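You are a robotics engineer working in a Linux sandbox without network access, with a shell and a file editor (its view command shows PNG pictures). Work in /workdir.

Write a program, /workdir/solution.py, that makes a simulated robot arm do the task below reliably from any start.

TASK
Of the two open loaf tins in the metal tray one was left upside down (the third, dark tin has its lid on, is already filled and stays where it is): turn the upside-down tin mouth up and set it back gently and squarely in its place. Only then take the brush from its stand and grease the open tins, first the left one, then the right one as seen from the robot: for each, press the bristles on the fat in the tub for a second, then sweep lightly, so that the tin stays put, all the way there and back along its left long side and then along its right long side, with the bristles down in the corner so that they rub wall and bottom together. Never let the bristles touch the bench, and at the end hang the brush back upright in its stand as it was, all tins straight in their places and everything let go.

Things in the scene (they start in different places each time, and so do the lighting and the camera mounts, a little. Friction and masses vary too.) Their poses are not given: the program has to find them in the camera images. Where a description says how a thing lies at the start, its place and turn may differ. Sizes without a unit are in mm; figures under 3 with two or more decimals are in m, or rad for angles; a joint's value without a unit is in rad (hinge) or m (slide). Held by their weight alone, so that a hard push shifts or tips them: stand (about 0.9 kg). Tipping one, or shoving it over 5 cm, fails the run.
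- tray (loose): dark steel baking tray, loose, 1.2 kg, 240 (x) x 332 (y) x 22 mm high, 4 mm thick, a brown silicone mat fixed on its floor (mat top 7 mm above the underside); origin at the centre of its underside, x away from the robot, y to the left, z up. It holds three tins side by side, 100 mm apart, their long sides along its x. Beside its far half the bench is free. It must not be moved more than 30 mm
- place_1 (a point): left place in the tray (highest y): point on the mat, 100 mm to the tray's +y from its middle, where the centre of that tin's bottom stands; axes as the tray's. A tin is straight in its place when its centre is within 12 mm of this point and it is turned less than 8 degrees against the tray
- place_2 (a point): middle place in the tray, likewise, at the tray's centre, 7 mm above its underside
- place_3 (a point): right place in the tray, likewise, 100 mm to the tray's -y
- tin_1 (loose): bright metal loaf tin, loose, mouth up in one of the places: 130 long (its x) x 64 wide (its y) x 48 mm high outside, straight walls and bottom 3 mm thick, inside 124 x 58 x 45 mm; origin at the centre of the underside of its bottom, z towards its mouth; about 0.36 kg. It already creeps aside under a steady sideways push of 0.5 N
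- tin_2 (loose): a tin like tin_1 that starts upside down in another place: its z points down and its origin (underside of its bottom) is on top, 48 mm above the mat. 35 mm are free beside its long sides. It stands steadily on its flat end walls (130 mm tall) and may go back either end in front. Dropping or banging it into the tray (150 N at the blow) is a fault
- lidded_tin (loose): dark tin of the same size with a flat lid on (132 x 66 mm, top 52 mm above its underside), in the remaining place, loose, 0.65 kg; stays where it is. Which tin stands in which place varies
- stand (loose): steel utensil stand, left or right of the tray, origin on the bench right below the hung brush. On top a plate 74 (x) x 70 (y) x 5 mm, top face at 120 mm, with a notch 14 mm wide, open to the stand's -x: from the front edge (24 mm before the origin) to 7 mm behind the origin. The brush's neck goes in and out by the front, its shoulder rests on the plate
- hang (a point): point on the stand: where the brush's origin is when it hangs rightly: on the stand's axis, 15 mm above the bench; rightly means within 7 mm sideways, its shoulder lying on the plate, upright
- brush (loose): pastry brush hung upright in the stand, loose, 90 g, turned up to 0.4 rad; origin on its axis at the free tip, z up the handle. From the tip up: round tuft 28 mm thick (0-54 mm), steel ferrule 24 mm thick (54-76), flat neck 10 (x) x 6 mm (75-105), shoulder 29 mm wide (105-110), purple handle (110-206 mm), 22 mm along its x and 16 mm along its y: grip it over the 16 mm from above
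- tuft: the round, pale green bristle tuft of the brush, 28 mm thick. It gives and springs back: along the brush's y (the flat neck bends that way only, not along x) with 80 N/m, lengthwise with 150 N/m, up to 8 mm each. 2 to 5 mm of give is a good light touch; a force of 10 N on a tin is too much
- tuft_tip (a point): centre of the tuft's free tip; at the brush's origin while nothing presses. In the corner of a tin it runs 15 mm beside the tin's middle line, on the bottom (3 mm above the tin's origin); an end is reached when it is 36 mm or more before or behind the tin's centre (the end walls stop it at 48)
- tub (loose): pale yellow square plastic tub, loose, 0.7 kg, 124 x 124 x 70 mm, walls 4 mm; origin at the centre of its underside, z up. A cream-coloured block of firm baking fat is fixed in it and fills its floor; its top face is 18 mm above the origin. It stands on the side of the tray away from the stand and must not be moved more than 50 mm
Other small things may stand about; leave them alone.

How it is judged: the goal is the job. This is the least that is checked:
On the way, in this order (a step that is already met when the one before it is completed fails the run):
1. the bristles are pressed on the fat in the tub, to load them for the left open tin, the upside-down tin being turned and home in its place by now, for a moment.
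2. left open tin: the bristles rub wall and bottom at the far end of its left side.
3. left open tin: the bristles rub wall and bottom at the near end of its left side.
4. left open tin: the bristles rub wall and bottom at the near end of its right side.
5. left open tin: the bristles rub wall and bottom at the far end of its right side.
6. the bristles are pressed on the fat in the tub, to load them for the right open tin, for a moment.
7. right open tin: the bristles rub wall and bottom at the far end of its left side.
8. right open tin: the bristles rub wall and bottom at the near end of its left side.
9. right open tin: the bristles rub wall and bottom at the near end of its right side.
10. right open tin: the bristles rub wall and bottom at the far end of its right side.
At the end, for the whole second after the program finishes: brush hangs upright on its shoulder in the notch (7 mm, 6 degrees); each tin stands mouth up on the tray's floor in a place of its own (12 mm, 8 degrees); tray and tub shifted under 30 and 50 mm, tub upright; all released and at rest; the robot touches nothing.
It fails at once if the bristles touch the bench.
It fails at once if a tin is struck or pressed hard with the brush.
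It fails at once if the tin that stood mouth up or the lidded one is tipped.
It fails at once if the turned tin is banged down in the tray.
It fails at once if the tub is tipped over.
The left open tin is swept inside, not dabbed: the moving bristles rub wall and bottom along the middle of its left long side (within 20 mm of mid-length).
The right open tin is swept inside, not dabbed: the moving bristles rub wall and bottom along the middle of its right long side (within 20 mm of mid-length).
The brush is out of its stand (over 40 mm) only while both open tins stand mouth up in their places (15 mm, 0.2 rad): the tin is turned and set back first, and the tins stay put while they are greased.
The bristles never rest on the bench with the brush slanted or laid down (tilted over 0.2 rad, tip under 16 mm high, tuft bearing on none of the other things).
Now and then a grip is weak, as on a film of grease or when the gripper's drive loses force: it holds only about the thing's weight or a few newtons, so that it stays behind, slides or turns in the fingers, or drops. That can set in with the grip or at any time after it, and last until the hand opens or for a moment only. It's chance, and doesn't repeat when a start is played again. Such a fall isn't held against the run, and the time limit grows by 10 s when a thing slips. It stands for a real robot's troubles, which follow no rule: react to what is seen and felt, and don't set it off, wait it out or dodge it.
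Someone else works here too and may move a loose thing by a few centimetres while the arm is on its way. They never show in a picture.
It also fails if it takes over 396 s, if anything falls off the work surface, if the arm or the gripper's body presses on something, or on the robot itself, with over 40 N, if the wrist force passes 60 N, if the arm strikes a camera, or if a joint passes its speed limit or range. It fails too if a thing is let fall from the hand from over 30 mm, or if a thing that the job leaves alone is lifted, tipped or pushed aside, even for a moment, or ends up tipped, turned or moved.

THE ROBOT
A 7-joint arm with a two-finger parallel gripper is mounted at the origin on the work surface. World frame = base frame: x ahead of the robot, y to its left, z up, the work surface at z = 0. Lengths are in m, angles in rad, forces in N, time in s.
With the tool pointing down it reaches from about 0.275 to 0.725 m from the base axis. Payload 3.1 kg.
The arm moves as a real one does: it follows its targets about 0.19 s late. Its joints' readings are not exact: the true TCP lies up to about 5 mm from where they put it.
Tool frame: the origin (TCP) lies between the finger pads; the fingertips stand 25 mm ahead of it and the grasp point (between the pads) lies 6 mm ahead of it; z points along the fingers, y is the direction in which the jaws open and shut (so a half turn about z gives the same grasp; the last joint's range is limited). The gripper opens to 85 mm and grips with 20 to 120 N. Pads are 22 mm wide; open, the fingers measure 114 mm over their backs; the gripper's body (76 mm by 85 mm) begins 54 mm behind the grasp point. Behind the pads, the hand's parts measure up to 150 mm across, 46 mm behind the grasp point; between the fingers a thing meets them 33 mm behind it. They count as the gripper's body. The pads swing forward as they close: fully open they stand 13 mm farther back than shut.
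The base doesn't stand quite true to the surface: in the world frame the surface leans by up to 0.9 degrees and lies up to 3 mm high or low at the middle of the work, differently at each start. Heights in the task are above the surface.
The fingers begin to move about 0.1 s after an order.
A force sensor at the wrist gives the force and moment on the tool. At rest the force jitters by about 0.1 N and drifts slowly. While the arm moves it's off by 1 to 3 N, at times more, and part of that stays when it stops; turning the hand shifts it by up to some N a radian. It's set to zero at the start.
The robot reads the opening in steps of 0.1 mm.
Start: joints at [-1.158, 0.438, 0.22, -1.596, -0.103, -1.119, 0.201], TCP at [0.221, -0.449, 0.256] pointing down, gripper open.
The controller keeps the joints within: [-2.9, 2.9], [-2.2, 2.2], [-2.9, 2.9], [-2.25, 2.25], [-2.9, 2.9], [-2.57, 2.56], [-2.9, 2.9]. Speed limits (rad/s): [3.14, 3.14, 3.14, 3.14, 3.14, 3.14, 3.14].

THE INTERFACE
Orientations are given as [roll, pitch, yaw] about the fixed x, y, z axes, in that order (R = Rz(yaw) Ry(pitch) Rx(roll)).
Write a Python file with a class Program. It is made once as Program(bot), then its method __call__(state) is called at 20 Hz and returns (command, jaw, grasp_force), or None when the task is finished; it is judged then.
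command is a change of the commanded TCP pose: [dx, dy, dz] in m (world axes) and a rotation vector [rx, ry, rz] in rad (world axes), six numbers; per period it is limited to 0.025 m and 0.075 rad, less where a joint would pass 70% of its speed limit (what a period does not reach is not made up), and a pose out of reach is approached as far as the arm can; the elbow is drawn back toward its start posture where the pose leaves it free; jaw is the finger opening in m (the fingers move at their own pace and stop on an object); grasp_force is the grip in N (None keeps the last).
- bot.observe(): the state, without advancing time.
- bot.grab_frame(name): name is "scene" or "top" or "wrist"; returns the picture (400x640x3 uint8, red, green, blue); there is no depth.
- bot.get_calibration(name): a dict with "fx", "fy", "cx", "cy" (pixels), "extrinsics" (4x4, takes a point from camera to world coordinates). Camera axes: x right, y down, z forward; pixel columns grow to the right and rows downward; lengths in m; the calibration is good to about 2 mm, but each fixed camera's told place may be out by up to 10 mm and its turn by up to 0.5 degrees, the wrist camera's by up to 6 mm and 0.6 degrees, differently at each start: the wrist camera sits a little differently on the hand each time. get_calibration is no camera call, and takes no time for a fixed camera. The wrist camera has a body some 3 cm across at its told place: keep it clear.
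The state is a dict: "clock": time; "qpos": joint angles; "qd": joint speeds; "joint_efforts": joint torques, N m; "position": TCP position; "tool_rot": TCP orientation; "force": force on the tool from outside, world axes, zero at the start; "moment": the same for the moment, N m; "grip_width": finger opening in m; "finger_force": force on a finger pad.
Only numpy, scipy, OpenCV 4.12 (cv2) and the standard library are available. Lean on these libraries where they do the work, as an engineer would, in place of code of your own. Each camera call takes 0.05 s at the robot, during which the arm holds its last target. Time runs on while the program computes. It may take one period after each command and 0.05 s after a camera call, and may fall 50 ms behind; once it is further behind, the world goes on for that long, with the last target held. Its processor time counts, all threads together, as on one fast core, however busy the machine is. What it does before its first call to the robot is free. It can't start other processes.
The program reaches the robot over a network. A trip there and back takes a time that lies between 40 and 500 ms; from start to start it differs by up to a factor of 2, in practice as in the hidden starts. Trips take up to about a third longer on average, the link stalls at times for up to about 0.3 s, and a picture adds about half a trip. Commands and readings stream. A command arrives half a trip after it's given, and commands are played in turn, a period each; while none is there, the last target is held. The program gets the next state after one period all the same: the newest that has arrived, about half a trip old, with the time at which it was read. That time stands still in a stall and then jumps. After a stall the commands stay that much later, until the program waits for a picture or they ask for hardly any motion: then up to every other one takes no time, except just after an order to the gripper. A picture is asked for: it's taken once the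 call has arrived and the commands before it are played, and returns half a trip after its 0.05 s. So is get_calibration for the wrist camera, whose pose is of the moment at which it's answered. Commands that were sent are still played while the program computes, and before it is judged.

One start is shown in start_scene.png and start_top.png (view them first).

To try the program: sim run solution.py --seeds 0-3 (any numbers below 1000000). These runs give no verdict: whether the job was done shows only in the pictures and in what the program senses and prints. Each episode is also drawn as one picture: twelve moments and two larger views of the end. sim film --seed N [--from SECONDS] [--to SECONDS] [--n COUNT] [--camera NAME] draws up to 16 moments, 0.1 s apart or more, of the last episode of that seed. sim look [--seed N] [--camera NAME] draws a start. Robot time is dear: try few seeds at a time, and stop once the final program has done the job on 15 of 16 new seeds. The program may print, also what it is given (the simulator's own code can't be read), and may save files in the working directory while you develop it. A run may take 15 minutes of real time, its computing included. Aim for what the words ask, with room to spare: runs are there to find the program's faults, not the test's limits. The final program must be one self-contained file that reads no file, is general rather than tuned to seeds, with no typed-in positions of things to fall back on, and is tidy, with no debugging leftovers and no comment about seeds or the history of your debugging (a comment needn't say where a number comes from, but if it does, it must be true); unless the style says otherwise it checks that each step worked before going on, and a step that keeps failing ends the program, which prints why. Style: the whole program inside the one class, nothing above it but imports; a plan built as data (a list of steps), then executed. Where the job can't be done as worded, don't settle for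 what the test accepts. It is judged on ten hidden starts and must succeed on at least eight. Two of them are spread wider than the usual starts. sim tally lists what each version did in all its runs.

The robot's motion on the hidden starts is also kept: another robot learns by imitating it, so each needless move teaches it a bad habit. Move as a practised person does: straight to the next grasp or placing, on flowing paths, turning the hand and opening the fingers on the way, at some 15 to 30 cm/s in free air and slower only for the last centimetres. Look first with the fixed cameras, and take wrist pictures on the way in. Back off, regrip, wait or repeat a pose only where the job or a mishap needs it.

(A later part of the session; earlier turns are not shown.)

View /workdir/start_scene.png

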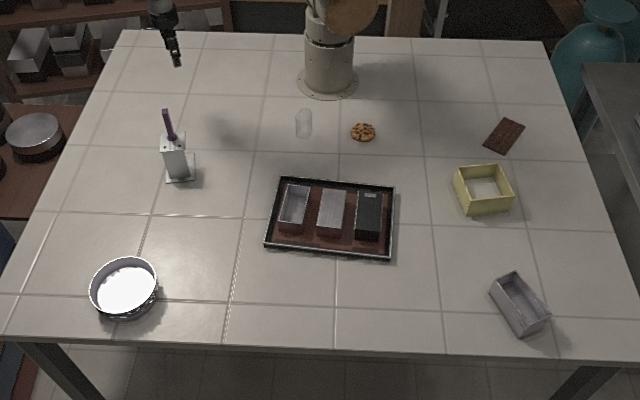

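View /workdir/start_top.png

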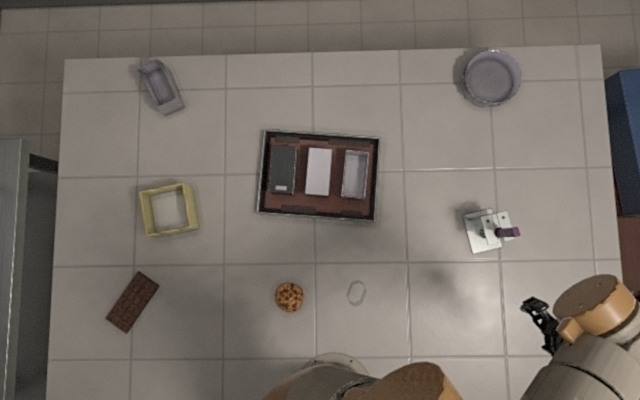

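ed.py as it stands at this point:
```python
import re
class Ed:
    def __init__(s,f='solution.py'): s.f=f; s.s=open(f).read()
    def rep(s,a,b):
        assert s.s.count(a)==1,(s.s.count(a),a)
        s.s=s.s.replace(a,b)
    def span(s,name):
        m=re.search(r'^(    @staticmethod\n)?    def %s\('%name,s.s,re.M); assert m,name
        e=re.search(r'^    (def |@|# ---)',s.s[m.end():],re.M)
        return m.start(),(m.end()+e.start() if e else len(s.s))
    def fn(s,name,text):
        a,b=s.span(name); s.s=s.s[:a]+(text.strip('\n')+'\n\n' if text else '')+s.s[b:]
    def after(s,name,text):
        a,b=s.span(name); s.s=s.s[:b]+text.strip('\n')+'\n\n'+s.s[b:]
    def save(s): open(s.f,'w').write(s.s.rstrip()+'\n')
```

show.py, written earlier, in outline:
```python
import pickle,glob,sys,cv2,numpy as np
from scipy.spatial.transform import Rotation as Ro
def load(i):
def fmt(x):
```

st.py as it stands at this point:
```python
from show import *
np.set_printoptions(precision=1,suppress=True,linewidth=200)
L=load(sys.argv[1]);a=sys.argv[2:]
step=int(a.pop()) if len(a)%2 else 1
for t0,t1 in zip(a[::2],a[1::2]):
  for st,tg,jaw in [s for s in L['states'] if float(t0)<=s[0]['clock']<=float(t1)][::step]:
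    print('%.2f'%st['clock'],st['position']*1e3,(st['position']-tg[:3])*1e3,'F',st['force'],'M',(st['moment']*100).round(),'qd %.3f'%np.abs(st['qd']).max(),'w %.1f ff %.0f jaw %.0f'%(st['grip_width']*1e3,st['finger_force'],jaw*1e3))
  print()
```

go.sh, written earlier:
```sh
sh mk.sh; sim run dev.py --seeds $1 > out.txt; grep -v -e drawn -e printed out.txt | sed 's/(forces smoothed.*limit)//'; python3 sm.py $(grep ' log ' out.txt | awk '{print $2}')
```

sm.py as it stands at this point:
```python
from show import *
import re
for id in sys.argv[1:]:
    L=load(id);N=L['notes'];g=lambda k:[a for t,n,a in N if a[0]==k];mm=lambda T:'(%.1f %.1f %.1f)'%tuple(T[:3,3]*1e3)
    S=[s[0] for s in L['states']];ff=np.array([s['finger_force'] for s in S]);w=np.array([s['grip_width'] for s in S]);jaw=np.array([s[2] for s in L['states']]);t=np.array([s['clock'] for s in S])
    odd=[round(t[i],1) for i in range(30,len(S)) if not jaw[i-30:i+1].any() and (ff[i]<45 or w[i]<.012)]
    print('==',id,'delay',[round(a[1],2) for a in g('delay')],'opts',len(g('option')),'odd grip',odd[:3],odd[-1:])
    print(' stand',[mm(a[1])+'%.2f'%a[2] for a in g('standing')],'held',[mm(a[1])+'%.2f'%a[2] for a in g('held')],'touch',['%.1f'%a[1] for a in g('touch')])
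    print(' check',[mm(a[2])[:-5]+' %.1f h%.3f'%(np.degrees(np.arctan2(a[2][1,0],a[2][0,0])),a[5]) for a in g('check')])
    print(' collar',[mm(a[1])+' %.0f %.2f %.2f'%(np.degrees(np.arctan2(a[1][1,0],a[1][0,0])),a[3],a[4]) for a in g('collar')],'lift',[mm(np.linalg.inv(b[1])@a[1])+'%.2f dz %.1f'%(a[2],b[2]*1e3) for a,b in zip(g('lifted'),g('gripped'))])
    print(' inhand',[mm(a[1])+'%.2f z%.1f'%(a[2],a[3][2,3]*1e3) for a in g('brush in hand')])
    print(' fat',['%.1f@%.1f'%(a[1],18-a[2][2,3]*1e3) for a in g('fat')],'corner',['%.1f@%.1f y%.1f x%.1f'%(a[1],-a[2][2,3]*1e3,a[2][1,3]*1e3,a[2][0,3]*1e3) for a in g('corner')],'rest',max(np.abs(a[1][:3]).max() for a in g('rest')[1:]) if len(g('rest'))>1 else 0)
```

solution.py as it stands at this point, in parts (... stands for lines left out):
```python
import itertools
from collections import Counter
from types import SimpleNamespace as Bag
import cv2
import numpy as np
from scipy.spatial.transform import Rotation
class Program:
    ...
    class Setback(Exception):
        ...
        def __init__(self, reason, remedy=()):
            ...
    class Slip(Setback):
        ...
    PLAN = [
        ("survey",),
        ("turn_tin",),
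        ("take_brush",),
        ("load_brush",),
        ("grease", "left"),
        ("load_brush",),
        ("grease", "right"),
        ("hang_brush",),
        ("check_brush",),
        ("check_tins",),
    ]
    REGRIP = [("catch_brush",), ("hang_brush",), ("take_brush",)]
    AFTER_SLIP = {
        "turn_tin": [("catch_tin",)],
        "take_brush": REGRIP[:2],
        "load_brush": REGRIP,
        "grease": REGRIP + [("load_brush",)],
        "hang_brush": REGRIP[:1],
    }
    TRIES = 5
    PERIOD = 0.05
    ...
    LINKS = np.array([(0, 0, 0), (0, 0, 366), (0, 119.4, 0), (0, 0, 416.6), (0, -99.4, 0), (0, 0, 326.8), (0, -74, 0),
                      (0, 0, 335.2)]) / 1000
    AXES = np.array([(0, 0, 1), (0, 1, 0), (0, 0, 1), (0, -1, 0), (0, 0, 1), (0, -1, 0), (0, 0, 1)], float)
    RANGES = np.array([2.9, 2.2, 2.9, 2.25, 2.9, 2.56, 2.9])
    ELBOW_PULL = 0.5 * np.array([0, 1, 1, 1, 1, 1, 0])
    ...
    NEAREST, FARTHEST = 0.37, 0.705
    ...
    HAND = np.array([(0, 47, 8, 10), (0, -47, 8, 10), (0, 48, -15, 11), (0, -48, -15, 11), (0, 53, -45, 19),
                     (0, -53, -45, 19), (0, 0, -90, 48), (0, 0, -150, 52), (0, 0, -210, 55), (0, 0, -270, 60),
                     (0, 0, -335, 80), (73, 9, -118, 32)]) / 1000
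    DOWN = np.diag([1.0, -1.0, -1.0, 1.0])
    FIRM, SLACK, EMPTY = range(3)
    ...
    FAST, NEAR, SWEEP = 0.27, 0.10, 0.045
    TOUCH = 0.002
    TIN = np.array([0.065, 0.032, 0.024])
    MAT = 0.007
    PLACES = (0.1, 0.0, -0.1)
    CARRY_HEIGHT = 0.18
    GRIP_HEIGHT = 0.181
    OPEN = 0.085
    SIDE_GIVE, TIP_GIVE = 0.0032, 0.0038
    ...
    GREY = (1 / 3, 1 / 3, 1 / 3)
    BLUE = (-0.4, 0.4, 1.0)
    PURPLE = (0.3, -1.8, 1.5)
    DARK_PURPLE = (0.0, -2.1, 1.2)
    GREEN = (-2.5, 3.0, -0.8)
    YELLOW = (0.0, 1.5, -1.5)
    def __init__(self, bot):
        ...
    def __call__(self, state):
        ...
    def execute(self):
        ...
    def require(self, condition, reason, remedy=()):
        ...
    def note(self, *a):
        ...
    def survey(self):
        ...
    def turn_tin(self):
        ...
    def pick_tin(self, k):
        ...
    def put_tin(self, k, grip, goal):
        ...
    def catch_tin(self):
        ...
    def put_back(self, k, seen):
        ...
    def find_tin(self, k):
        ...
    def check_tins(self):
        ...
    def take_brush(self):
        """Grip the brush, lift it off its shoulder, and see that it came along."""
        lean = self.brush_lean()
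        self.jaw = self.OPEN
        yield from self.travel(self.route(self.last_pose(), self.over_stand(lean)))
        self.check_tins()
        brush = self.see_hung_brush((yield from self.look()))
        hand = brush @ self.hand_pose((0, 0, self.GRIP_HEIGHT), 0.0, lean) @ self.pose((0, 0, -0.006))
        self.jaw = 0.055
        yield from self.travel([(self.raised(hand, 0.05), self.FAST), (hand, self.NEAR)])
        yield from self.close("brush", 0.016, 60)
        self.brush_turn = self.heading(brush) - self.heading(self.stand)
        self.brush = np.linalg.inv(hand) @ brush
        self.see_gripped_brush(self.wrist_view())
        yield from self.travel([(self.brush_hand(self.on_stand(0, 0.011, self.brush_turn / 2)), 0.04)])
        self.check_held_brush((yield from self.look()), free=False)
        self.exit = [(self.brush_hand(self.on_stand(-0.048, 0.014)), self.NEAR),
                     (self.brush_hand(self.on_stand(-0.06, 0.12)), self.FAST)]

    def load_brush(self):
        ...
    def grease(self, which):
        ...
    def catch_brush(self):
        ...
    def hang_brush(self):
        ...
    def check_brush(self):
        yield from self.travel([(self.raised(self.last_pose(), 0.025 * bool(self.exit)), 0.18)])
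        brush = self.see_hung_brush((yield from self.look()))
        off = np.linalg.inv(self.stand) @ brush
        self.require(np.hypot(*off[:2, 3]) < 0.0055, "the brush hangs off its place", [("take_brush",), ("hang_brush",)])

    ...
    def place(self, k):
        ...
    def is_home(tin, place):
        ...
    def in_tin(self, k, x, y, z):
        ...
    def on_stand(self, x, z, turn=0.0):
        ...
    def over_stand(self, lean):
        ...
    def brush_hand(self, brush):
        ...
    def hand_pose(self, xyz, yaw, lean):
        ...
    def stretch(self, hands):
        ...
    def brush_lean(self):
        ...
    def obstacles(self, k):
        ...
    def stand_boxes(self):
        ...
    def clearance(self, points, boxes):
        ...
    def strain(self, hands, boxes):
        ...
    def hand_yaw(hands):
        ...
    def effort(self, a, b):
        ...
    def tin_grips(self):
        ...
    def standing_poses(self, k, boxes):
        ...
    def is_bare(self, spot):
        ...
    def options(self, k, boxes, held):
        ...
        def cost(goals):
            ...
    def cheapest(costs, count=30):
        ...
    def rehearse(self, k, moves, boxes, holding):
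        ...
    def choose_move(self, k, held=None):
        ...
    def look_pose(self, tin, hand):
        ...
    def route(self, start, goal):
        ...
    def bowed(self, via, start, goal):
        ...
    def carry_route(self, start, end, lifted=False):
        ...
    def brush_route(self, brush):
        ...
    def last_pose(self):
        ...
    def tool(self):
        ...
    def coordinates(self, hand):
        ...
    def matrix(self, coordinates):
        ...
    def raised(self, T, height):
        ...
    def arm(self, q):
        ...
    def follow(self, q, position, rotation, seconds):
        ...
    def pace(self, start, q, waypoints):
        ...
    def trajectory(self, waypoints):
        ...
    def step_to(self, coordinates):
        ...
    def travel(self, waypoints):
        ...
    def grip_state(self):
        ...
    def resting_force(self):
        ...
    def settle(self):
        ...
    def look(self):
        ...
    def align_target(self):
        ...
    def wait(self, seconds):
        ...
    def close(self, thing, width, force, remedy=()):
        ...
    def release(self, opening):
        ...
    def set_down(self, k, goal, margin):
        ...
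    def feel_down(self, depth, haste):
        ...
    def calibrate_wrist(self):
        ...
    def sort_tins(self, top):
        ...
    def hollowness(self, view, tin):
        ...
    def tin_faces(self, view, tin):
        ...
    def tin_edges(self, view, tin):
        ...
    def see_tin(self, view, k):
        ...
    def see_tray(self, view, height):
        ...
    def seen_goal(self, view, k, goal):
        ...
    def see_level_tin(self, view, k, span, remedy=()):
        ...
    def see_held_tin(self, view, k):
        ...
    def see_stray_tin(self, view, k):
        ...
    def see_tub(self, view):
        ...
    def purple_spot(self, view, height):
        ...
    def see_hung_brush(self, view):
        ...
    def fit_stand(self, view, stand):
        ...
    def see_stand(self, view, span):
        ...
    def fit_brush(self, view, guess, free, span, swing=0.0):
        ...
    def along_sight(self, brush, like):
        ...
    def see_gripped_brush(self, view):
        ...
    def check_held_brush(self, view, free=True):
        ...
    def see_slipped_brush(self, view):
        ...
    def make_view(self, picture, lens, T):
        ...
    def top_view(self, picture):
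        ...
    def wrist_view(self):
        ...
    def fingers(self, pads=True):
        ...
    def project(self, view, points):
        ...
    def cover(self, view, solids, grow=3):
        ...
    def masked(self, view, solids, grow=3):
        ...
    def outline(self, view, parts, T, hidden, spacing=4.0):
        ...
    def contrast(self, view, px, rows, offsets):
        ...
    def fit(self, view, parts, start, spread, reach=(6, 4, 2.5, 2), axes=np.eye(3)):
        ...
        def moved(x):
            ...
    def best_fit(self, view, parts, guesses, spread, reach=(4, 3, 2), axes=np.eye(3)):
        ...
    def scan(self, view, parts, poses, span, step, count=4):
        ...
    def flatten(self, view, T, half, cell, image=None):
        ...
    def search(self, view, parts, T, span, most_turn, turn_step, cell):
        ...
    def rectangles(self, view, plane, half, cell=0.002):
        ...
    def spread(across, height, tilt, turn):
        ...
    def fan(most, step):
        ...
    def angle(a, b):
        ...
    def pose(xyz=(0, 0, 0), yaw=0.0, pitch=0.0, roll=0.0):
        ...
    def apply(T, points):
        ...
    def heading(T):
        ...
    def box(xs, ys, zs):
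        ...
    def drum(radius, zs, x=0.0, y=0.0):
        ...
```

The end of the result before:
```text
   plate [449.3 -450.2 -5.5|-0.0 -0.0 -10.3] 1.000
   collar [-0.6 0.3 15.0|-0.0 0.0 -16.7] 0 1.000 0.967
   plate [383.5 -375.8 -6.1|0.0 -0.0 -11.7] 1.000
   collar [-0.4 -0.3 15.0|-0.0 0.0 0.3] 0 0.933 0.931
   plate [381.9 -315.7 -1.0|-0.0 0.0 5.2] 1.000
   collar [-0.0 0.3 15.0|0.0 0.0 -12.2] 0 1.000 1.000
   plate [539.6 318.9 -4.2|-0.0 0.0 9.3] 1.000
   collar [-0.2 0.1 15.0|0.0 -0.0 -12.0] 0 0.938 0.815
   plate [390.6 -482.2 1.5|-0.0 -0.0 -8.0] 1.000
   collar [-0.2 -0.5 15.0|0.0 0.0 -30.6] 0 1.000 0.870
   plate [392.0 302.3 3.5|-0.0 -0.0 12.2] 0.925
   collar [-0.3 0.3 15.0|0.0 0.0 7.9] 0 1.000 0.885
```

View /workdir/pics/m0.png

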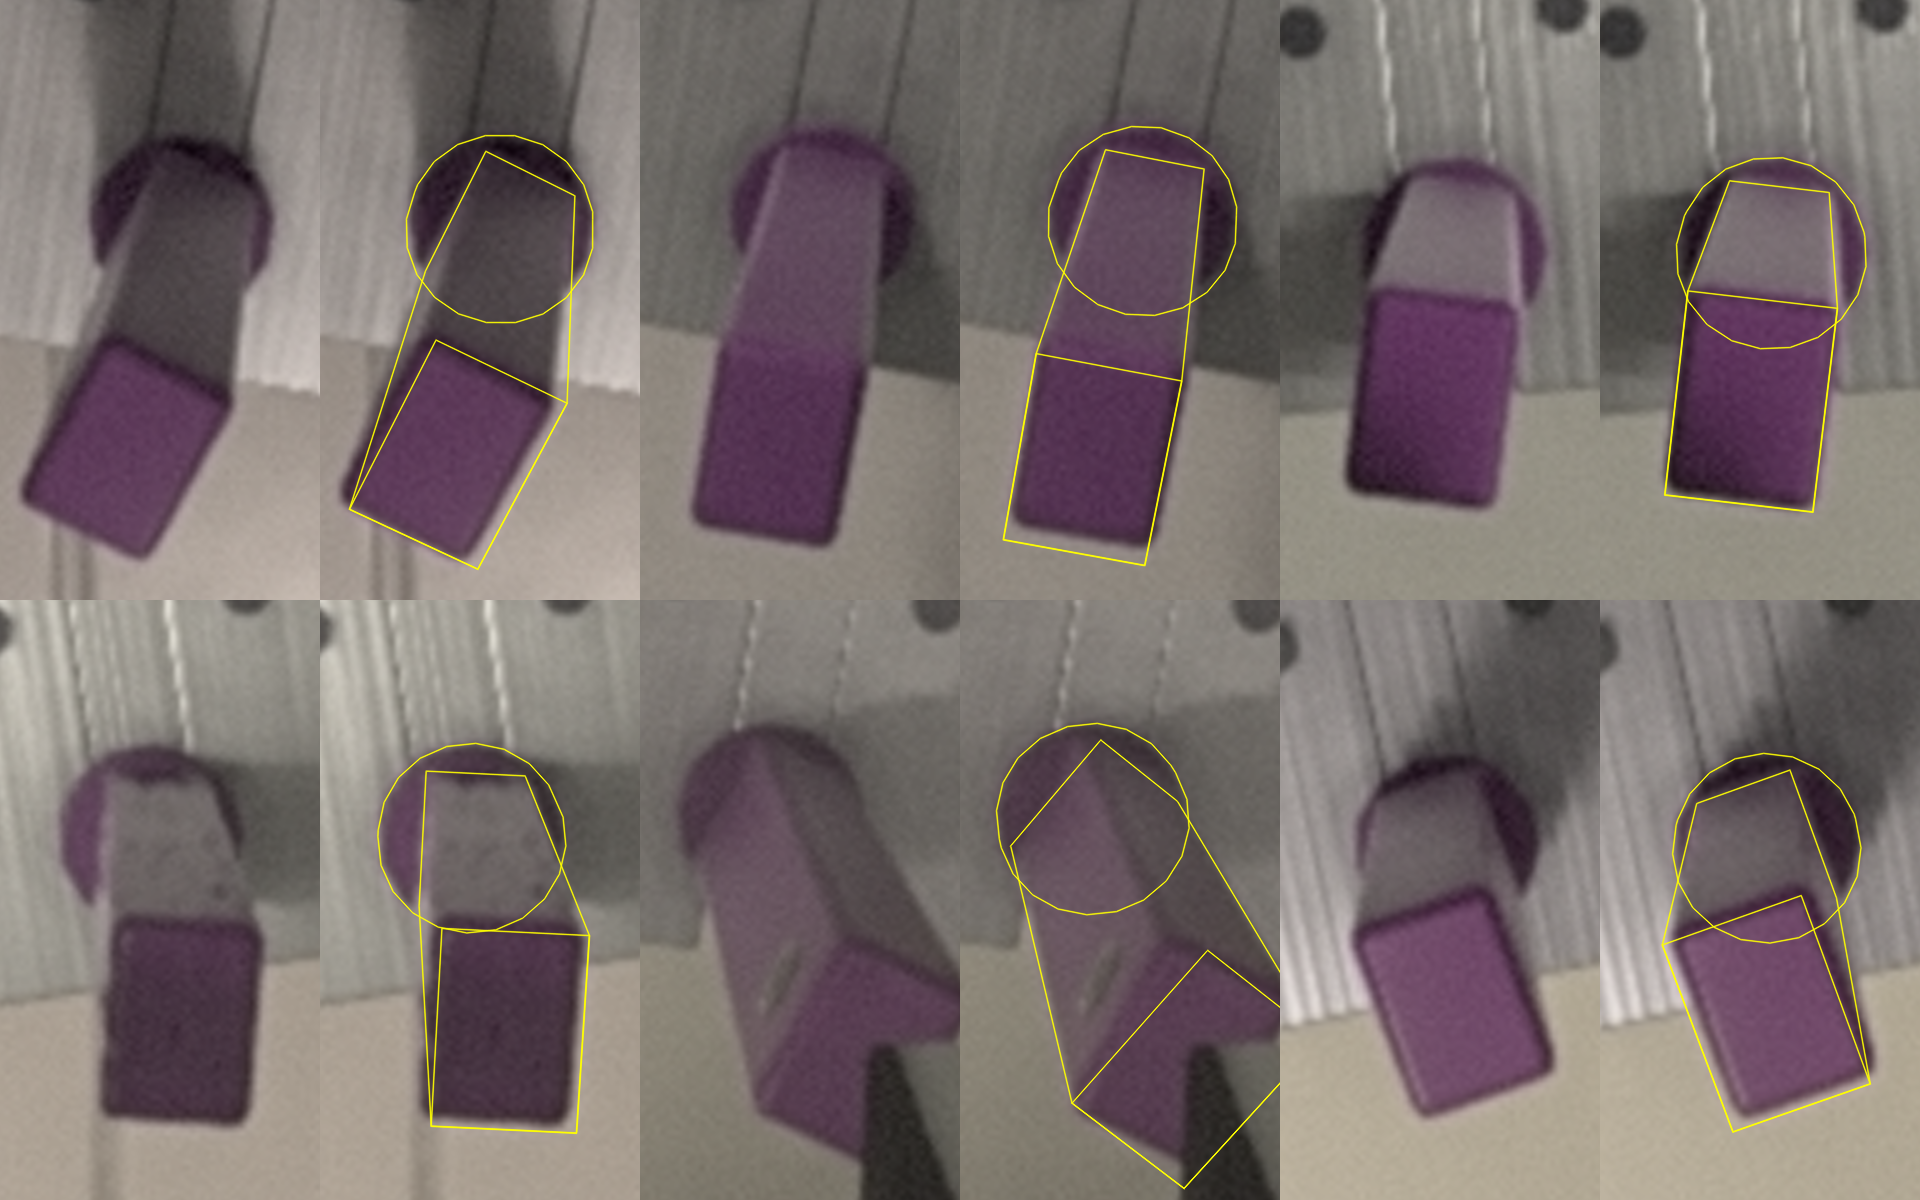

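```bash
cd /workdir && python3 - <<'E'
from ed import Ed
e=Ed()
e.rep('''        brush = self.see_hung_brush((yield from self.look()))
        hand = brush @''','''        expected = self.stand
        brush = self.see_hung_brush((yield from self.look()))
        self.require(np.linalg.norm((self.stand - expected)[:2, 3]) < 0.033, "the stand has been moved")
        hand = brush @''')
e.save()
E
cat > sm.py <<'E'
from show import *
for id in sys.argv[1:]:
    L=load(id);N=L['notes'];g=lambda k:[a for t,n,a in N if a[0]==k];mm=lambda T:'(%.1f %.1f %.1f)'%tuple(T[:3,3]*1e3)
    S=[s[0] for s in L['states']];ff=np.array([s['finger_force'] for s in S]);w=np.array([s['grip_width'] for s in S]);jaw=np.array([s[2] for s in L['states']]);t=np.array([s['clock'] for s in S])
    F=np.array([np.linalg.norm(s['force']) for s in S]);pk=[(round(t[i],1),round(F[i])) for i in range(len(F)) if F[i]>12 and F[i]==F[max(i-15,0):i+15].max() and F[i]!=F[i-1]]
    print('==',id,'delay',['%.2f'%a[1] for a in g('delay')],'opts',len(g('option')),'peaks',' '.join('%.1f:%d'%p for p in pk))
    print(' stand',[mm(a[1])+'%.2f'%a[2] for a in g('standing')],'held',[mm(a[1])+'%.0f %.2f'%(np.degrees(np.arcsin(a[1][0,2])),a[2]) for a in g('held')],'touch',['%.1f'%a[1] for a in g('touch')])
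    print(' tray',[mm(a[1])+'%.2f %.2f'%a[2:] for a in g('tray')],'check',[mm(a[2])[:-5]+' %.1f h%.3f'%(np.degrees(np.arctan2(a[2][1,0],a[2][0,0])),a[5]) for a in g('check')])
    if g('stray'):print(' stray',[fmt(a[1])+'%.2f'%a[2] for a in g('stray')],['%.3f'%a[1] for a in g('hollow')])
    if not g('collar'):continue
    print(' collar',[mm(a[1])+' %.0f %.2f %.2f'%(np.degrees(np.arctan2(a[1][1,0],a[1][0,0])),a[3],a[4]) for a in g('collar')],'gripped',[mm(a[2])+'%.2f'%a[3] for a in g('gripped')],'inhand q',' '.join('%.2f/%.1f'%(a[2],np.abs(a[4]).max()) for a in g('brush in hand')),[fmt(a[1])+'%.2f'%a[2] for a in g('slipped')])
    print(' fat',['%.1f@%.1f'%(a[1],18-a[2][2,3]*1e3) for a in g('fat')],'corner',['%.1f@%.1f y%.1f x%.1f'%(a[1],-a[2][2,3]*1e3,a[2][1,3]*1e3,a[2][0,3]*1e3) for a in g('corner')])
E
sh go.sh 6,8,9,10
```

```text
seed 6: ran (91.39 s, 3.77 s of it while the program computed)
  peaks : {'wrist_N': 35.43, 'joint_speed': 0.53}
    log d9a8
    Done.
seed 8: ran (96.91 s, 4.08 s of it while the program computed)
  peaks : {'wrist_N': 27.42, 'joint_speed': 0.49}
    log 347b
    Done.
seed 9: ran (94.77 s, 4.53 s of it while the program computed)
  peaks : {'wrist_N': 42.37, 'joint_speed': 0.49}
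    log 8bf4
    31.6 s, take_brush: the stand has been moved
    Done.
seed 10: ran (95.29 s, 3.6 s of it while the program computed)
  peaks : {'wrist_N': 16.66, 'joint_speed': 0.51}
    log 6be9
    Done.
4 run
== d9a8 delay ['0.37'] opts 8 peaks 7.1:38 25.5:19 27.4:36
 stand ['(0.8 -1.7 -0.0)0.92'] held ['(-0.0 -0.1 0.1)-1 0.79', '(0.2 -0.4 -0.7)0 0.87'] touch ['0.5', '1.5']
 tray ['(-0.3 0.6 2.1)0.73 0.73', '(3.2 -1.9 -0.0)0.97 0.96'] check ['(2.8 -1.1 -0.5 h0.026', '(7.2 -0.4 1.1 h0.023', '(2.8 -1.1 -0.5 h0.026', '(7.2 -0.4 1.2 h0.024']
 collar ['(-0.2 -0.1 15.0) -3 1.00 0.97', '(1.5 -1.2 15.0) -2 1.00 1.00'] gripped ['(-2.1 0.7 -3.3)1.00'] inhand q 0.95/0.4 0.97/0.8 0.79/0.8 0.82/0.6 0.95/0.5 0.98/0.9 0.76/0.7 0.90/0.5 1.00/0.5 0.96/0.8 []
 fat ['4.7@4.2', '5.2@5.2'] corner ['0.6@2.7 y16.7 x-40.3', '4.8@3.8 y-17.9 x-41.0', '5.3@2.6 y16.9 x-40.7', '4.9@3.8 y-17.6 x-40.4']
== 347b delay ['0.44'] opts 3 peaks 28.4:14 92.4:27
 stand ['(-3.0 -5.5 1.1)0.93'] held ['(1.8 -0.2 -1.0)-0 0.93', '(3.4 -0.3 -4.6)1 0.80'] touch ['-0.6', '-0.2']
 tray ['(-5.0 2.5 -2.2)0.89 0.89', '(6.3 -3.4 0.0)0.86 0.89'] check ['(-4.9 0.2 0.2 h0.046', '(-2.1 -3.4 -1.5 h0.048', '(-4.6 0.2 -0.2 h0.040', '(-0.9 -3.2 -1.1 h0.043']
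 collar ['(-0.6 0.5 15.0) -3 1.00 0.76', '(1.0 -3.4 15.0) -3 1.00 1.00'] gripped ['(-2.9 -0.0 -4.7)0.94'] inhand q 0.97/0.1 0.94/0.6 0.82/0.7 0.94/0.5 0.94/0.5 0.94/0.5 0.78/0.5 0.94/0.5 0.94/0.5 0.86/0.4 []
 fat ['3.8@5.0', '2.9@6.0'] corner ['3.7@3.6 y18.0 x-41.5', '0.4@2.9 y-18.0 x-41.0', '4.1@3.7 y18.6 x-41.3', '2.1@3.3 y-17.5 x-42.1']
== 8bf4 delay ['0.38'] opts 3 peaks 7.2:46 27.7:13
 stand ['(-4.8 -6.7 3.4)0.80'] held ['(3.0 0.1 -0.4)0 0.83', '(-0.0 0.5 -2.2)-1 0.90'] touch ['-3.8', '1.0']
 tray ['(-12.2 -6.8 -1.2)0.62 0.84', '(8.2 -3.0 0.0)0.61 0.61'] check ['(2.3 1.5 0.8 h0.041', '(8.1 -3.7 -0.6 h0.038', '(2.2 1.7 0.8 h0.040', '(8.2 -3.7 -0.5 h0.038', '(2.5 1.6 0.7 h0.033', '(8.1 -3.6 -0.6 h0.032']
 collar ['(-0.0 -0.4 14.9) -18 1.00 0.86', '(-0.0 0.4 15.0) -18 1.00 0.71', '(1.0 1.5 15.0) -17 1.00 1.00'] gripped ['(-1.2 -0.0 -2.0)0.97'] inhand q 1.00/0.1 0.88/0.5 0.86/0.5 0.89/0.2 0.89/0.4 0.93/0.5 0.76/0.2 0.94/0.2 0.94/0.5 0.96/0.3 []
 fat ['3.6@4.5', '2.4@5.3'] corner ['3.6@4.2 y17.5 x-39.9', '0.2@2.7 y-18.0 x-40.6', '-0.3@2.4 y18.0 x-40.2', '2.6@3.2 y-18.2 x-41.1']
== 6be9 delay ['0.40'] opts 2 peaks 20.5:17
 stand ['(2.5 -0.7 1.2)0.85'] held ['(1.4 -0.3 -0.3)-1 0.89', '(-3.6 0.1 -4.6)2 0.85'] touch ['0.8', '1.0']
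 tray ['(-3.5 -2.3 -0.2)1.00 1.00', '(-2.2 -0.2 -0.0)0.94 0.94'] check ['(-0.5 0.4 0.6 h0.035', '(-3.6 -0.8 -0.6 h0.032', '(-0.2 0.5 0.5 h0.032', '(-4.1 -0.8 -0.6 h0.032']
 collar ['(-0.3 0.3 15.0) 7 1.00 0.92', '(-0.8 -2.1 15.0) 5 1.00 1.00'] gripped ['(-3.4 0.7 -4.3)1.00'] inhand q 0.95/0.3 0.92/0.7 0.79/0.8 1.00/0.4 1.00/0.4 0.92/0.7 0.84/0.7 1.00/0.4 1.00/0.4 1.00/0.7 []
 fat ['6.3@4.8', '1.8@6.1'] corner ['4.0@2.7 y17.8 x-41.2', '4.2@4.8 y-17.9 x-40.7', '2.5@2.8 y18.4 x-41.3', '0.9@3.9 y-17.4 x-40.0']
```

```bash
cd /workdir && python3 st.py d9a8 5.9 7.9 25.0 25.7 26.9 27.9 2; python3 st.py 8bf4 6.0 8.0 2; python3 st.py 347b 90.9 93.2 2;  python3 st.py 6be9 19.8 21 2; python3 show.py d9a8 tin set; python3 show.py 8bf4 tin set
```

```text
5.94 [482.9 -14.6 125.2] [ 6.6 -2.8 62.3] F [-1.4  0.7  1. ] M [ 0. 28. -4.] qd 0.632 w 85.0 ff 0 jaw 85
6.04 [480.4 -13.  104.4] [ 4.2 -1.2 49.6] F [-1.1 -0.4 -0.3] M [ 1. 29. -1.] qd 0.571 w 85.0 ff 0 jaw 85
6.14 [479.2 -11.7  86.9] [ 2.9  0.1 37.1] F [-0.9  0.3 -0.2] M [ 2. 26. -3.] qd 0.444 w 85.0 ff 0 jaw 85
6.24 [477.4 -11.2  73.1] [ 1.2  0.7 25.1] F [-1.1  0.5  1. ] M [ 2. 30. -3.] qd 0.344 w 85.0 ff 0 jaw 85
6.34 [475.2 -11.2  61.9] [-1.1  0.6 14.2] F [-1.6  0.5 -0. ] M [-1. 28. -3.] qd 0.271 w 85.0 ff 0 jaw 85
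6.44 [474.7 -11.4  54.3] [-1.6  0.4  6.5] F [-1.3  0.1 -0.1] M [-0. 30. -2.] qd 0.171 w 85.0 ff 0 jaw 85
6.54 [475.5 -11.6  50.3] [-0.7  0.3  2.6] F [-1.5 -0.4 -0.3] M [ 1. 27. -2.] qd 0.140 w 85.0 ff 0 jaw 85
6.64 [476.  -11.8  48.8] [-0.3  0.1  1. ] F [-1.4 -0.4 -0.2] M [ 0. 28. -1.] qd 0.139 w 85.0 ff 0 jaw 0
6.74 [476.3 -11.9  48.4] [ 0.  -0.   0.6] F [-0.9 -0.1  0. ] M [-1. 28. -3.] qd 0.130 w 85.0 ff 0 jaw 0
6.84 [476.9 -11.8  48.4] [0.6 0.1 0.6] F [-0.9 -0.2 -0. ] M [ 1. 29. -2.] qd 0.124 w 85.0 ff 0 jaw 0
6.94 [477.5 -11.6  48.4] [1.2 0.2 0.6] F [-0.9  0.1  0.2] M [ 2. 29. -2.] qd 0.118 w 75.1 ff 0 jaw 0
7.04 [477.9 -11.9  48.9] [ 1.6 -0.   1.1] F [-0.3 -0.2 -0.2] M [16. 27. 15.] qd 0.120 w 62.8 ff 88 jaw 0
7.14 [477.9 -11.9  48.8] [ 1.6 -0.   0.8] F [-7.4  2.  22.1] M [64. 33. 16.] qd 0.110 w 62.8 ff 91 jaw 0
7.24 [477.9 -11.9  48.8] [ 1.6 -0.1 -0.6] F [-2.8 -0.6  7.2] M [ 5. 21. -1.] qd 0.103 w 62.8 ff 89 jaw 0
7.34 [477.9 -11.9  48.8] [ 1.6 -0.1 -4.6] F [-3.8  0.  10.8] M [21. 24.  3.] qd 0.101 w 62.8 ff 90 jaw 0
7.44 [477.9 -11.9  48.9] [  1.6  -0.1 -12.3] F [-2.6 -0.6  8. ] M [ 8. 18. -1.] qd 0.094 w 62.8 ff 90 jaw 0
7.54 [477.9 -12.   48.9] [  1.6  -0.1 -24.1] F [ 1.1 -1.6  2.2] M [-17. -20.  -8.] qd 0.086 w 62.8 ff 89 jaw 0
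7.64 [477.  -11.8  48.9] [  0.7   0.  -38.8] F [ 3.4 -0.6  1. ] M [  7. -76. -10.] qd 0.128 w 62.8 ff 89 jaw 0
7.74 [472.9 -12.3  51.6] [ -3.4  -0.4 -51.9] F [-1.4 -0.1 -4.4] M [ 2. 70. -1.] qd 0.237 w 62.8 ff 88 jaw 0
7.84 [472.7 -12.5  60.8] [ -3.6  -0.7 -58.6] F [-1.4 -0.3 -3.7] M [ 1. 59. -3.] qd 0.365 w 62.8 ff 88 jaw 0

25.01 [567.7 -18.8 117.1] [-1.2  0.6 54.1] F [-2.  -0.4 -3.5] M [ -3. -48.  -3.] qd 0.345 w 62.5 ff 98 jaw 0
25.11 [568.  -19.1  98.7] [-0.9  0.3 40.5] F [-0.8  1.3 -2.9] M [ -3. -50.  -3.] qd 0.294 w 62.5 ff 98 jaw 0
25.21 [568.1 -19.3  83.1] [-0.8  0.1 28.7] F [-0.9  0.5 -3.2] M [ -4. -50.  -6.] qd 0.224 w 62.5 ff 98 jaw 0
25.31 [568.3 -19.5  71.9] [-0.6 -0.  19.5] F [-1.  -0.2 -2.9] M [ -3. -49.  -4.] qd 0.152 w 62.5 ff 98 jaw 0
25.41 [569.1 -19.6  65.1] [ 0.3 -0.2 13.2] F [ 3.9  1.3 10.3] M [ 24.  47. -19.] qd 0.066 w 62.6 ff 100 jaw 0
25.51 [570.7 -19.7  61.8] [ 1.8 -0.3 10. ] F [ 6.7  1.5 18.1] M [ 46.  62. -28.] qd 0.125 w 62.6 ff 101 jaw 0
25.61 [571.5 -19.7  58.5] [ 2.6 -0.3  6.6] F [ 5.1  1.4 15.3] M [ 36.  57. -33.] qd 0.050 w 62.6 ff 100 jaw 0

26.91 [570.2 -19.8  49.9] [ 1.3 -0.4  3. ] F [ 5.8  2.  14.5] M [ 31.  47. -36.] qd 0.032 w 62.6 ff 100 jaw 0
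27.01 [570.2 -19.8  49.4] [ 1.3 -0.4  3. ] F [ 5.8  2.  16.5] M [ 25.  63. -35.] qd 0.026 w 62.6 ff 100 jaw 0
27.11 [570.2 -19.8  49.3] [ 1.3 -0.4  0. ] F [ 5.   2.3 20.8] M [ 39.  99. -38.] qd 0.029 w 62.6 ff 100 jaw 0
27.21 [570.2 -19.8  49.3] [ 1.3 -0.4 -0. ] F [ 4.1  2.7 26.6] M [ 61. 143. -41.] qd 0.021 w 62.6 ff 101 jaw 85
27.31 [570.2 -19.8  49.3] [ 1.3 -0.4 -0. ] F [ 3.3  3.5 31.9] M [ 81. 185. -48.] qd 0.021 w 62.6 ff 102 jaw 85
27.41 [570.2 -19.8  49.3] [ 1.3 -0.4 -0.1] F [ 3.   3.6 36.2] M [ 82. 212. -46.] qd 0.021 w 62.6 ff 102 jaw 85
27.51 [566.9 -19.4  45.6] [-2.   0.  -3.8] F [-3.5  0.5 -2.2] M [ 1. -7. -2.] qd 0.071 w 73.0 ff 0 jaw 85
27.61 [568.1 -19.7  47.1] [-0.8 -0.2 -2.2] F [-0.1  0.   1.4] M [ -3. -23.  -1.] qd 0.021 w 84.6 ff 0 jaw 85
27.71 [567.9 -19.4  47.1] [-0.9  0.  -3. ] F [-1.5 -0.1 -0.1] M [  0. -19.  -4.] qd 0.029 w 84.9 ff 0 jaw 85
27.81 [568.5 -19.4  48.2] [-0.4 -0.  -6.4] F [-1.5 -0.2  0.3] M [ -2. -19.  -5.] qd 0.017 w 84.9 ff 0 jaw 85

6.00 [535.1  15.9 152.8] [17.9  2.2 75.4] F [0.3 0.4 1.5] M [-1. 29. -0.] qd 0.401 w 85.0 ff 0 jaw 85
6.10 [533.3  15.9 138.8] [16.8  2.3 73.2] F [0.3 0.4 0.4] M [-1. 30. -1.] qd 0.580 w 85.0 ff 0 jaw 85
6.20 [527.8  15.5 117.9] [11.3  1.9 61.9] F [-0.6  1.  -1.3] M [-3. 34. -1.] qd 0.638 w 85.0 ff 0 jaw 85
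6.30 [522.8  15.2  97.1] [ 6.3  1.6 48.3] F [-0.7  0.5 -0.2] M [-1. 36.  1.] qd 0.540 w 85.0 ff 0 jaw 85
6.40 [519.9  15.1  80.3] [ 3.5  1.5 35.4] F [-1.3  0.5 -0.8] M [-0. 36. -0.] qd 0.394 w 85.0 ff 0 jaw 85
6.50 [518.1  14.9  67.3] [ 1.6  1.3 23.5] F [0.8 1.5 0.3] M [-2. 36. -0.] qd 0.306 w 85.0 ff 0 jaw 85
6.60 [515.9  14.4  56.7] [-0.6  0.8 12.9] F [-0.6  0.7 -0.7] M [-3. 34. -1.] qd 0.231 w 85.0 ff 0 jaw 85
6.70 [514.8  13.7  49.4] [-1.7  0.2  5.6] F [-0.4  0.2 -0.8] M [-1. 36. -2.] qd 0.180 w 85.0 ff 0 jaw 85
6.80 [515.7  13.6  46. ] [-0.8 -0.   2.2] F [-0.5  0.4 -0.3] M [-1. 33.  1.] qd 0.166 w 85.0 ff 0 jaw 0
6.90 [516.2  13.2  44.9] [-0.2 -0.4  1.1] F [-0.5  0.4  0.1] M [-3. 33.  1.] qd 0.148 w 85.0 ff 0 jaw 0
7.00 [516.8  12.9  45. ] [ 0.3 -0.7  1.2] F [-1.1  0.3  0. ] M [-2. 34. -1.] qd 0.137 w 85.0 ff 0 jaw 0
7.10 [517.5  12.8  45.2] [ 1.1 -0.7  1.4] F [-0.4 -0.1 -0.3] M [-4. 36. -3.] qd 0.137 w 83.6 ff 0 jaw 0
7.20 [517.8  14.3  44.9] [1.4 0.7 1.1] F [ 0.   0.2 -0.3] M [ 0. 33.  0.] qd 0.127 w 70.5 ff 0 jaw 0
7.30 [517.6  14.4  45. ] [1.1 0.9 1.2] F [-11.6  -1.3  33.6] M [-77. -14. -33.] qd 0.122 w 62.9 ff 93 jaw 0
7.40 [517.7  14.4  45. ] [1.2 0.8 1. ] F [-7.2 -0.6 20.2] M [-11.  19.  -9.] qd 0.116 w 62.8 ff 91 jaw 0
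7.50 [517.7  14.4  45. ] [ 1.2  0.8 -0.5] F [-10.1   1.7  27.6] M [41. 19. 10.] qd 0.111 w 62.8 ff 92 jaw 0
7.60 [517.7  14.4  45. ] [ 1.2  0.8 -4.5] F [-12.1   2.6  33.2] M [63. 18. 19.] qd 0.105 w 62.8 ff 93 jaw 0
7.70 [517.7  14.3  45. ] [  1.2   0.8 -12.2] F [-13.5   3.1  37.4] M [80. 11. 23.] qd 0.101 w 62.8 ff 93 jaw 0
7.80 [517.7  14.3  45. ] [  1.2   0.7 -24.1] F [-13.5   3.8  40.6] M [ 93. -14.  27.] qd 0.092 w 62.8 ff 94 jaw 0
7.90 [517.6  14.3  45.1] [  1.2   0.7 -38.6] F [ 4.5 -1.8  4.1] M [-41. -89. -26.] qd 0.080 w 62.8 ff 90 jaw 0
8.00 [514.5  14.8  46.5] [ -1.9   1.2 -52.8] F [ 0.2  0.9 -4.7] M [ 1. 71.  3.] qd 0.235 w 62.8 ff 89 jaw 0

90.92 [293.7 312.9 238.9] [-28.3  -5.3  33. ] F [ 2.3 -0.1 -1.4] M [-2.  5. -2.] qd 0.489 w 15.3 ff 60 jaw 0
91.03 [296.2 313.2 223.6] [-31.8  -6.5  18.1] F [ 1.4 -0.4 -2.1] M [-2.  7. -2.] qd 0.326 w 15.3 ff 60 jaw 0
91.12 [300.8 314.1 213.3] [-33.1  -7.    8.2] F [ 2.4  0.6 -1.5] M [ 4. -5. -3.] qd 0.219 w 15.3 ff 60 jaw 0
91.22 [305.2 315.2 207.4] [-34.   -7.1   2.9] F [ 1.8 -0.2 -2.1] M [-1. 10. -0.] qd 0.172 w 15.3 ff 60 jaw 0
91.33 [314.6 318.3 206.6] [-28.5  -4.9   3.2] F [ 1.5  0.3 -1.2] M [2. 3. 0.] qd 0.201 w 15.3 ff 60 jaw 0
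91.42 [323.3 320.8 206.2] [-21.7  -2.9   4.6] F [ 1.6  0.2 -1. ] M [-1.  4. -1.] qd 0.169 w 15.3 ff 60 jaw 0
91.53 [329.8 321.5 205.5] [-15.6  -2.2   6.3] F [ 1.3 -0.4 -1. ] M [-2.  6. -1.] qd 0.160 w 15.3 ff 60 jaw 0
91.62 [335.5 322.2 204.9] [-9.9 -1.5  7.7] F [ 2.1 -0.1 -0.8] M [-1.  4. -1.] qd 0.152 w 15.3 ff 60 jaw 0
91.72 [340.3 323.  204.1] [-5.1 -0.7  8.2] F [ 1.7 -0.2 -0.4] M [-2.  3. -1.] qd 0.112 w 15.3 ff 60 jaw 0
91.83 [343.4 323.4 202.6] [-2.1 -0.3  7.2] F [ 1.6 -0.2 -0.9] M [-0.  2. -0.] qd 0.076 w 15.3 ff 60 jaw 0
91.92 [345.  322.1 200.6] [-0.4 -1.6  5.3] F [1.4 0.2 0.1] M [ 0.  2. -1.] qd 0.106 w 15.3 ff 60 jaw 0
92.03 [346.3 320.2 198.6] [ 0.8 -3.5  3.3] F [ 0.1 -0.1 -0.5] M [ 8. 33. -1.] qd 0.100 w 15.3 ff 60 jaw 0
92.12 [346.9 320.6 197.8] [ 1.4 -3.   2.5] F [-2.6 -2.1 13.9] M [-59.  78.   0.] qd 0.064 w 15.3 ff 62 jaw 0
92.22 [347.4 320.9 197.7] [ 1.9 -2.8  2.5] F [-4.3 -2.8 24.2] M [-68. 124.   1.] qd 0.034 w 15.3 ff 64 jaw 85
92.33 [347.8 321.1 197.7] [ 2.4 -2.6  2.5] F [-5.2 -2.3 26.2] M [-58. 136.   3.] qd 0.021 w 15.3 ff 64 jaw 85
92.42 [348.  321.2 197.7] [ 2.6 -2.5  2.4] F [-5.2 -2.2 26.4] M [-51. 144.   2.] qd 0.021 w 15.3 ff 64 jaw 85
92.53 [348.2 321.3 197.7] [ 2.7 -2.4  2.4] F [-2.6 -1.7 10.8] M [-55.  99.   1.] qd 0.056 w 15.9 ff 21 jaw 85
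92.62 [347.8 321.1 195.8] [ 2.3 -2.5  0.6] F [ 2.  -0.2  0.3] M [-3.  3. -1.] qd 0.025 w 29.8 ff 0 jaw 85
92.72 [346.9 321.5 195.3] [ 1.4 -2.1 -0.7] F [ 1.1 -0.5 -0.4] M [-1.  7.  1.] qd 0.027 w 44.8 ff 0 jaw 85
92.83 [346.3 322.3 195.3] [ 0.8 -1.4 -5.2] F [ 1.2 -0.3 -0.4] M [-0.  6. -2.] qd 0.020 w 59.6 ff 0 jaw 85
92.92 [346.1 323.  195.4] [  0.6  -0.7 -15.6] F [ 1.6 -0.3  0.1] M [-1.  3. -1.] qd 0.019 w 73.7 ff 0 jaw 85
93.03 [345.8 323.2 195.4] [  0.3  -0.4 -31.5] F [ 1.8 -0.5  0.1] M [ 0.  5. -0.] qd 0.015 w 84.7 ff 0 jaw 85
93.12 [345.8 323.6 195.6] [  0.4  -0.1 -48.9] F [ 1.2 -0.4  0.2] M [-1.  4. -1.] qd 0.022 w 84.9 ff 0 jaw 85

19.84 [596.7 -50.5 114.4] [-0.1  0.2  0.2] F [-0.3  0.2  0.7] M [-70.  10.  -1.] qd 0.074 w 85.0 ff 0 jaw 0
19.94 [596.5 -50.6 114.1] [-0.3  0.1 -0.1] F [-0.3  0.   0.3] M [-69.   9.   2.] qd 0.070 w 72.8 ff 0 jaw 0
20.04 [596.8 -50.8 114.2] [ 0.  -0.1  0. ] F [ 2. -0.  1.] M [-48.  -9. -28.] qd 0.114 w 63.0 ff 89 jaw 0
20.14 [596.8 -50.8 114.1] [ 0.1 -0.1 -0.3] F [ 1.2 -0.9  6.4] M [  1.   1. -12.] qd 0.062 w 63.0 ff 90 jaw 0
20.24 [596.8 -50.7 114.1] [ 0.1 -0.  -1.8] F [ 0.9 -3.2 11.2] M [32.  3. -5.] qd 0.060 w 63.0 ff 90 jaw 0
20.34 [596.9 -50.7 114.1] [ 0.1 -0.  -5.7] F [ 1.  -4.  13.3] M [53.  4.  0.] qd 0.056 w 63.0 ff 90 jaw 0
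20.44 [596.9 -50.7 114.1] [  0.1  -0.  -13.5] F [ 0.7 -4.4 15.3] M [70.  3.  3.] qd 0.053 w 63.0 ff 91 jaw 0
20.54 [596.9 -50.7 114.1] [  0.2  -0.  -25.7] F [ 1.2 -5.1 16.3] M [72. -8. -2.] qd 0.054 w 63.0 ff 91 jaw 0
20.64 [596.9 -50.8 114.1] [  0.   -0.1 -41. ] F [ 3.2 -2.7  6.7] M [-31. -50. -43.] qd 0.048 w 63.0 ff 90 jaw 0
20.74 [595.2 -50.2 115.1] [ -1.9   0.4 -53.6] F [-0.  -0.  -4.9] M [-139.   20.    5.] qd 0.082 w 63.0 ff 89 jaw 0
20.84 [596.4 -50.8 122.8] [ -1.5  -0.5 -53.8] F [ 0.5 -0.1 -4.4] M [-133.    9.   -7.] qd 0.185 w 63.0 ff 89 jaw 0
20.94 [596.2 -51.8 135.3] [ -2.7  -1.8 -43.7] F [ 0.2  0.1 -3.2] M [-132.   16.    0.] qd 0.244 w 63.0 ff 89 jaw 0

4.9 #2 tin 2 [518.8 -12.7 32.9|-0.0 0.0 -1.2] 1.000
13.7 #3 set [458.1 -137.9 67.0|44.7 90.0 -70.1] [458.3 -137.9 66.9|-120.2 90.0 125.0]
27.7 #5 set [524.9 -17.6 32.0|0.0 -0.2 177.6] [526.2 -17.5 32.9|0.0 0.0 177.6]
45.0 #11 tin 1 [528.6 80.4 34.0|0.0 0.0 -4.2] 0.984
47.2 #12 tin 1 [528.0 80.5 32.9|0.0 0.0 -4.1] 1.000
53.9 #13 tin 1 [528.2 80.7 33.2|-0.0 0.0 -4.3] 1.000
67.5 #15 tin 2 [526.4 -18.8 33.5|0.0 -0.0 177.7] 1.000
69.6 #16 tin 2 [526.0 -18.5 32.5|-0.0 -0.0 177.7] 1.000
76.3 #17 tin 2 [526.3 -18.3 33.0|0.0 -0.0 177.6] 1.000
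5.3 #2 tin 1 [559.5 16.1 29.2|-0.0 0.0 3.3] 0.987
15.3 #3 set [498.6 10.7 65.7|42.4 89.8 126.3] [499.2 9.9 70.2|91.8 90.0 175.6]
27.9 #5 set [574.0 13.1 30.0|-0.1 -0.1 4.1] [573.4 13.5 29.2|-0.0 0.0 4.1]
48.0 #13 tin 0 [562.2 116.2 28.7|-0.0 -0.0 5.9] 0.900
50.3 #14 tin 0 [561.3 116.8 29.3|-0.0 -0.0 6.3] 0.986
57.0 #15 tin 0 [561.2 116.8 28.7|-0.0 -0.0 6.2] 1.000
70.0 #17 tin 1 [575.8 12.9 31.0|0.0 -0.0 4.4] 0.966
72.2 #18 tin 1 [575.2 12.3 29.6|-0.0 -0.0 4.4] 0.995
78.9 #19 tin 1 [575.6 12.4 29.2|-0.0 -0.0 4.3] 0.995
```

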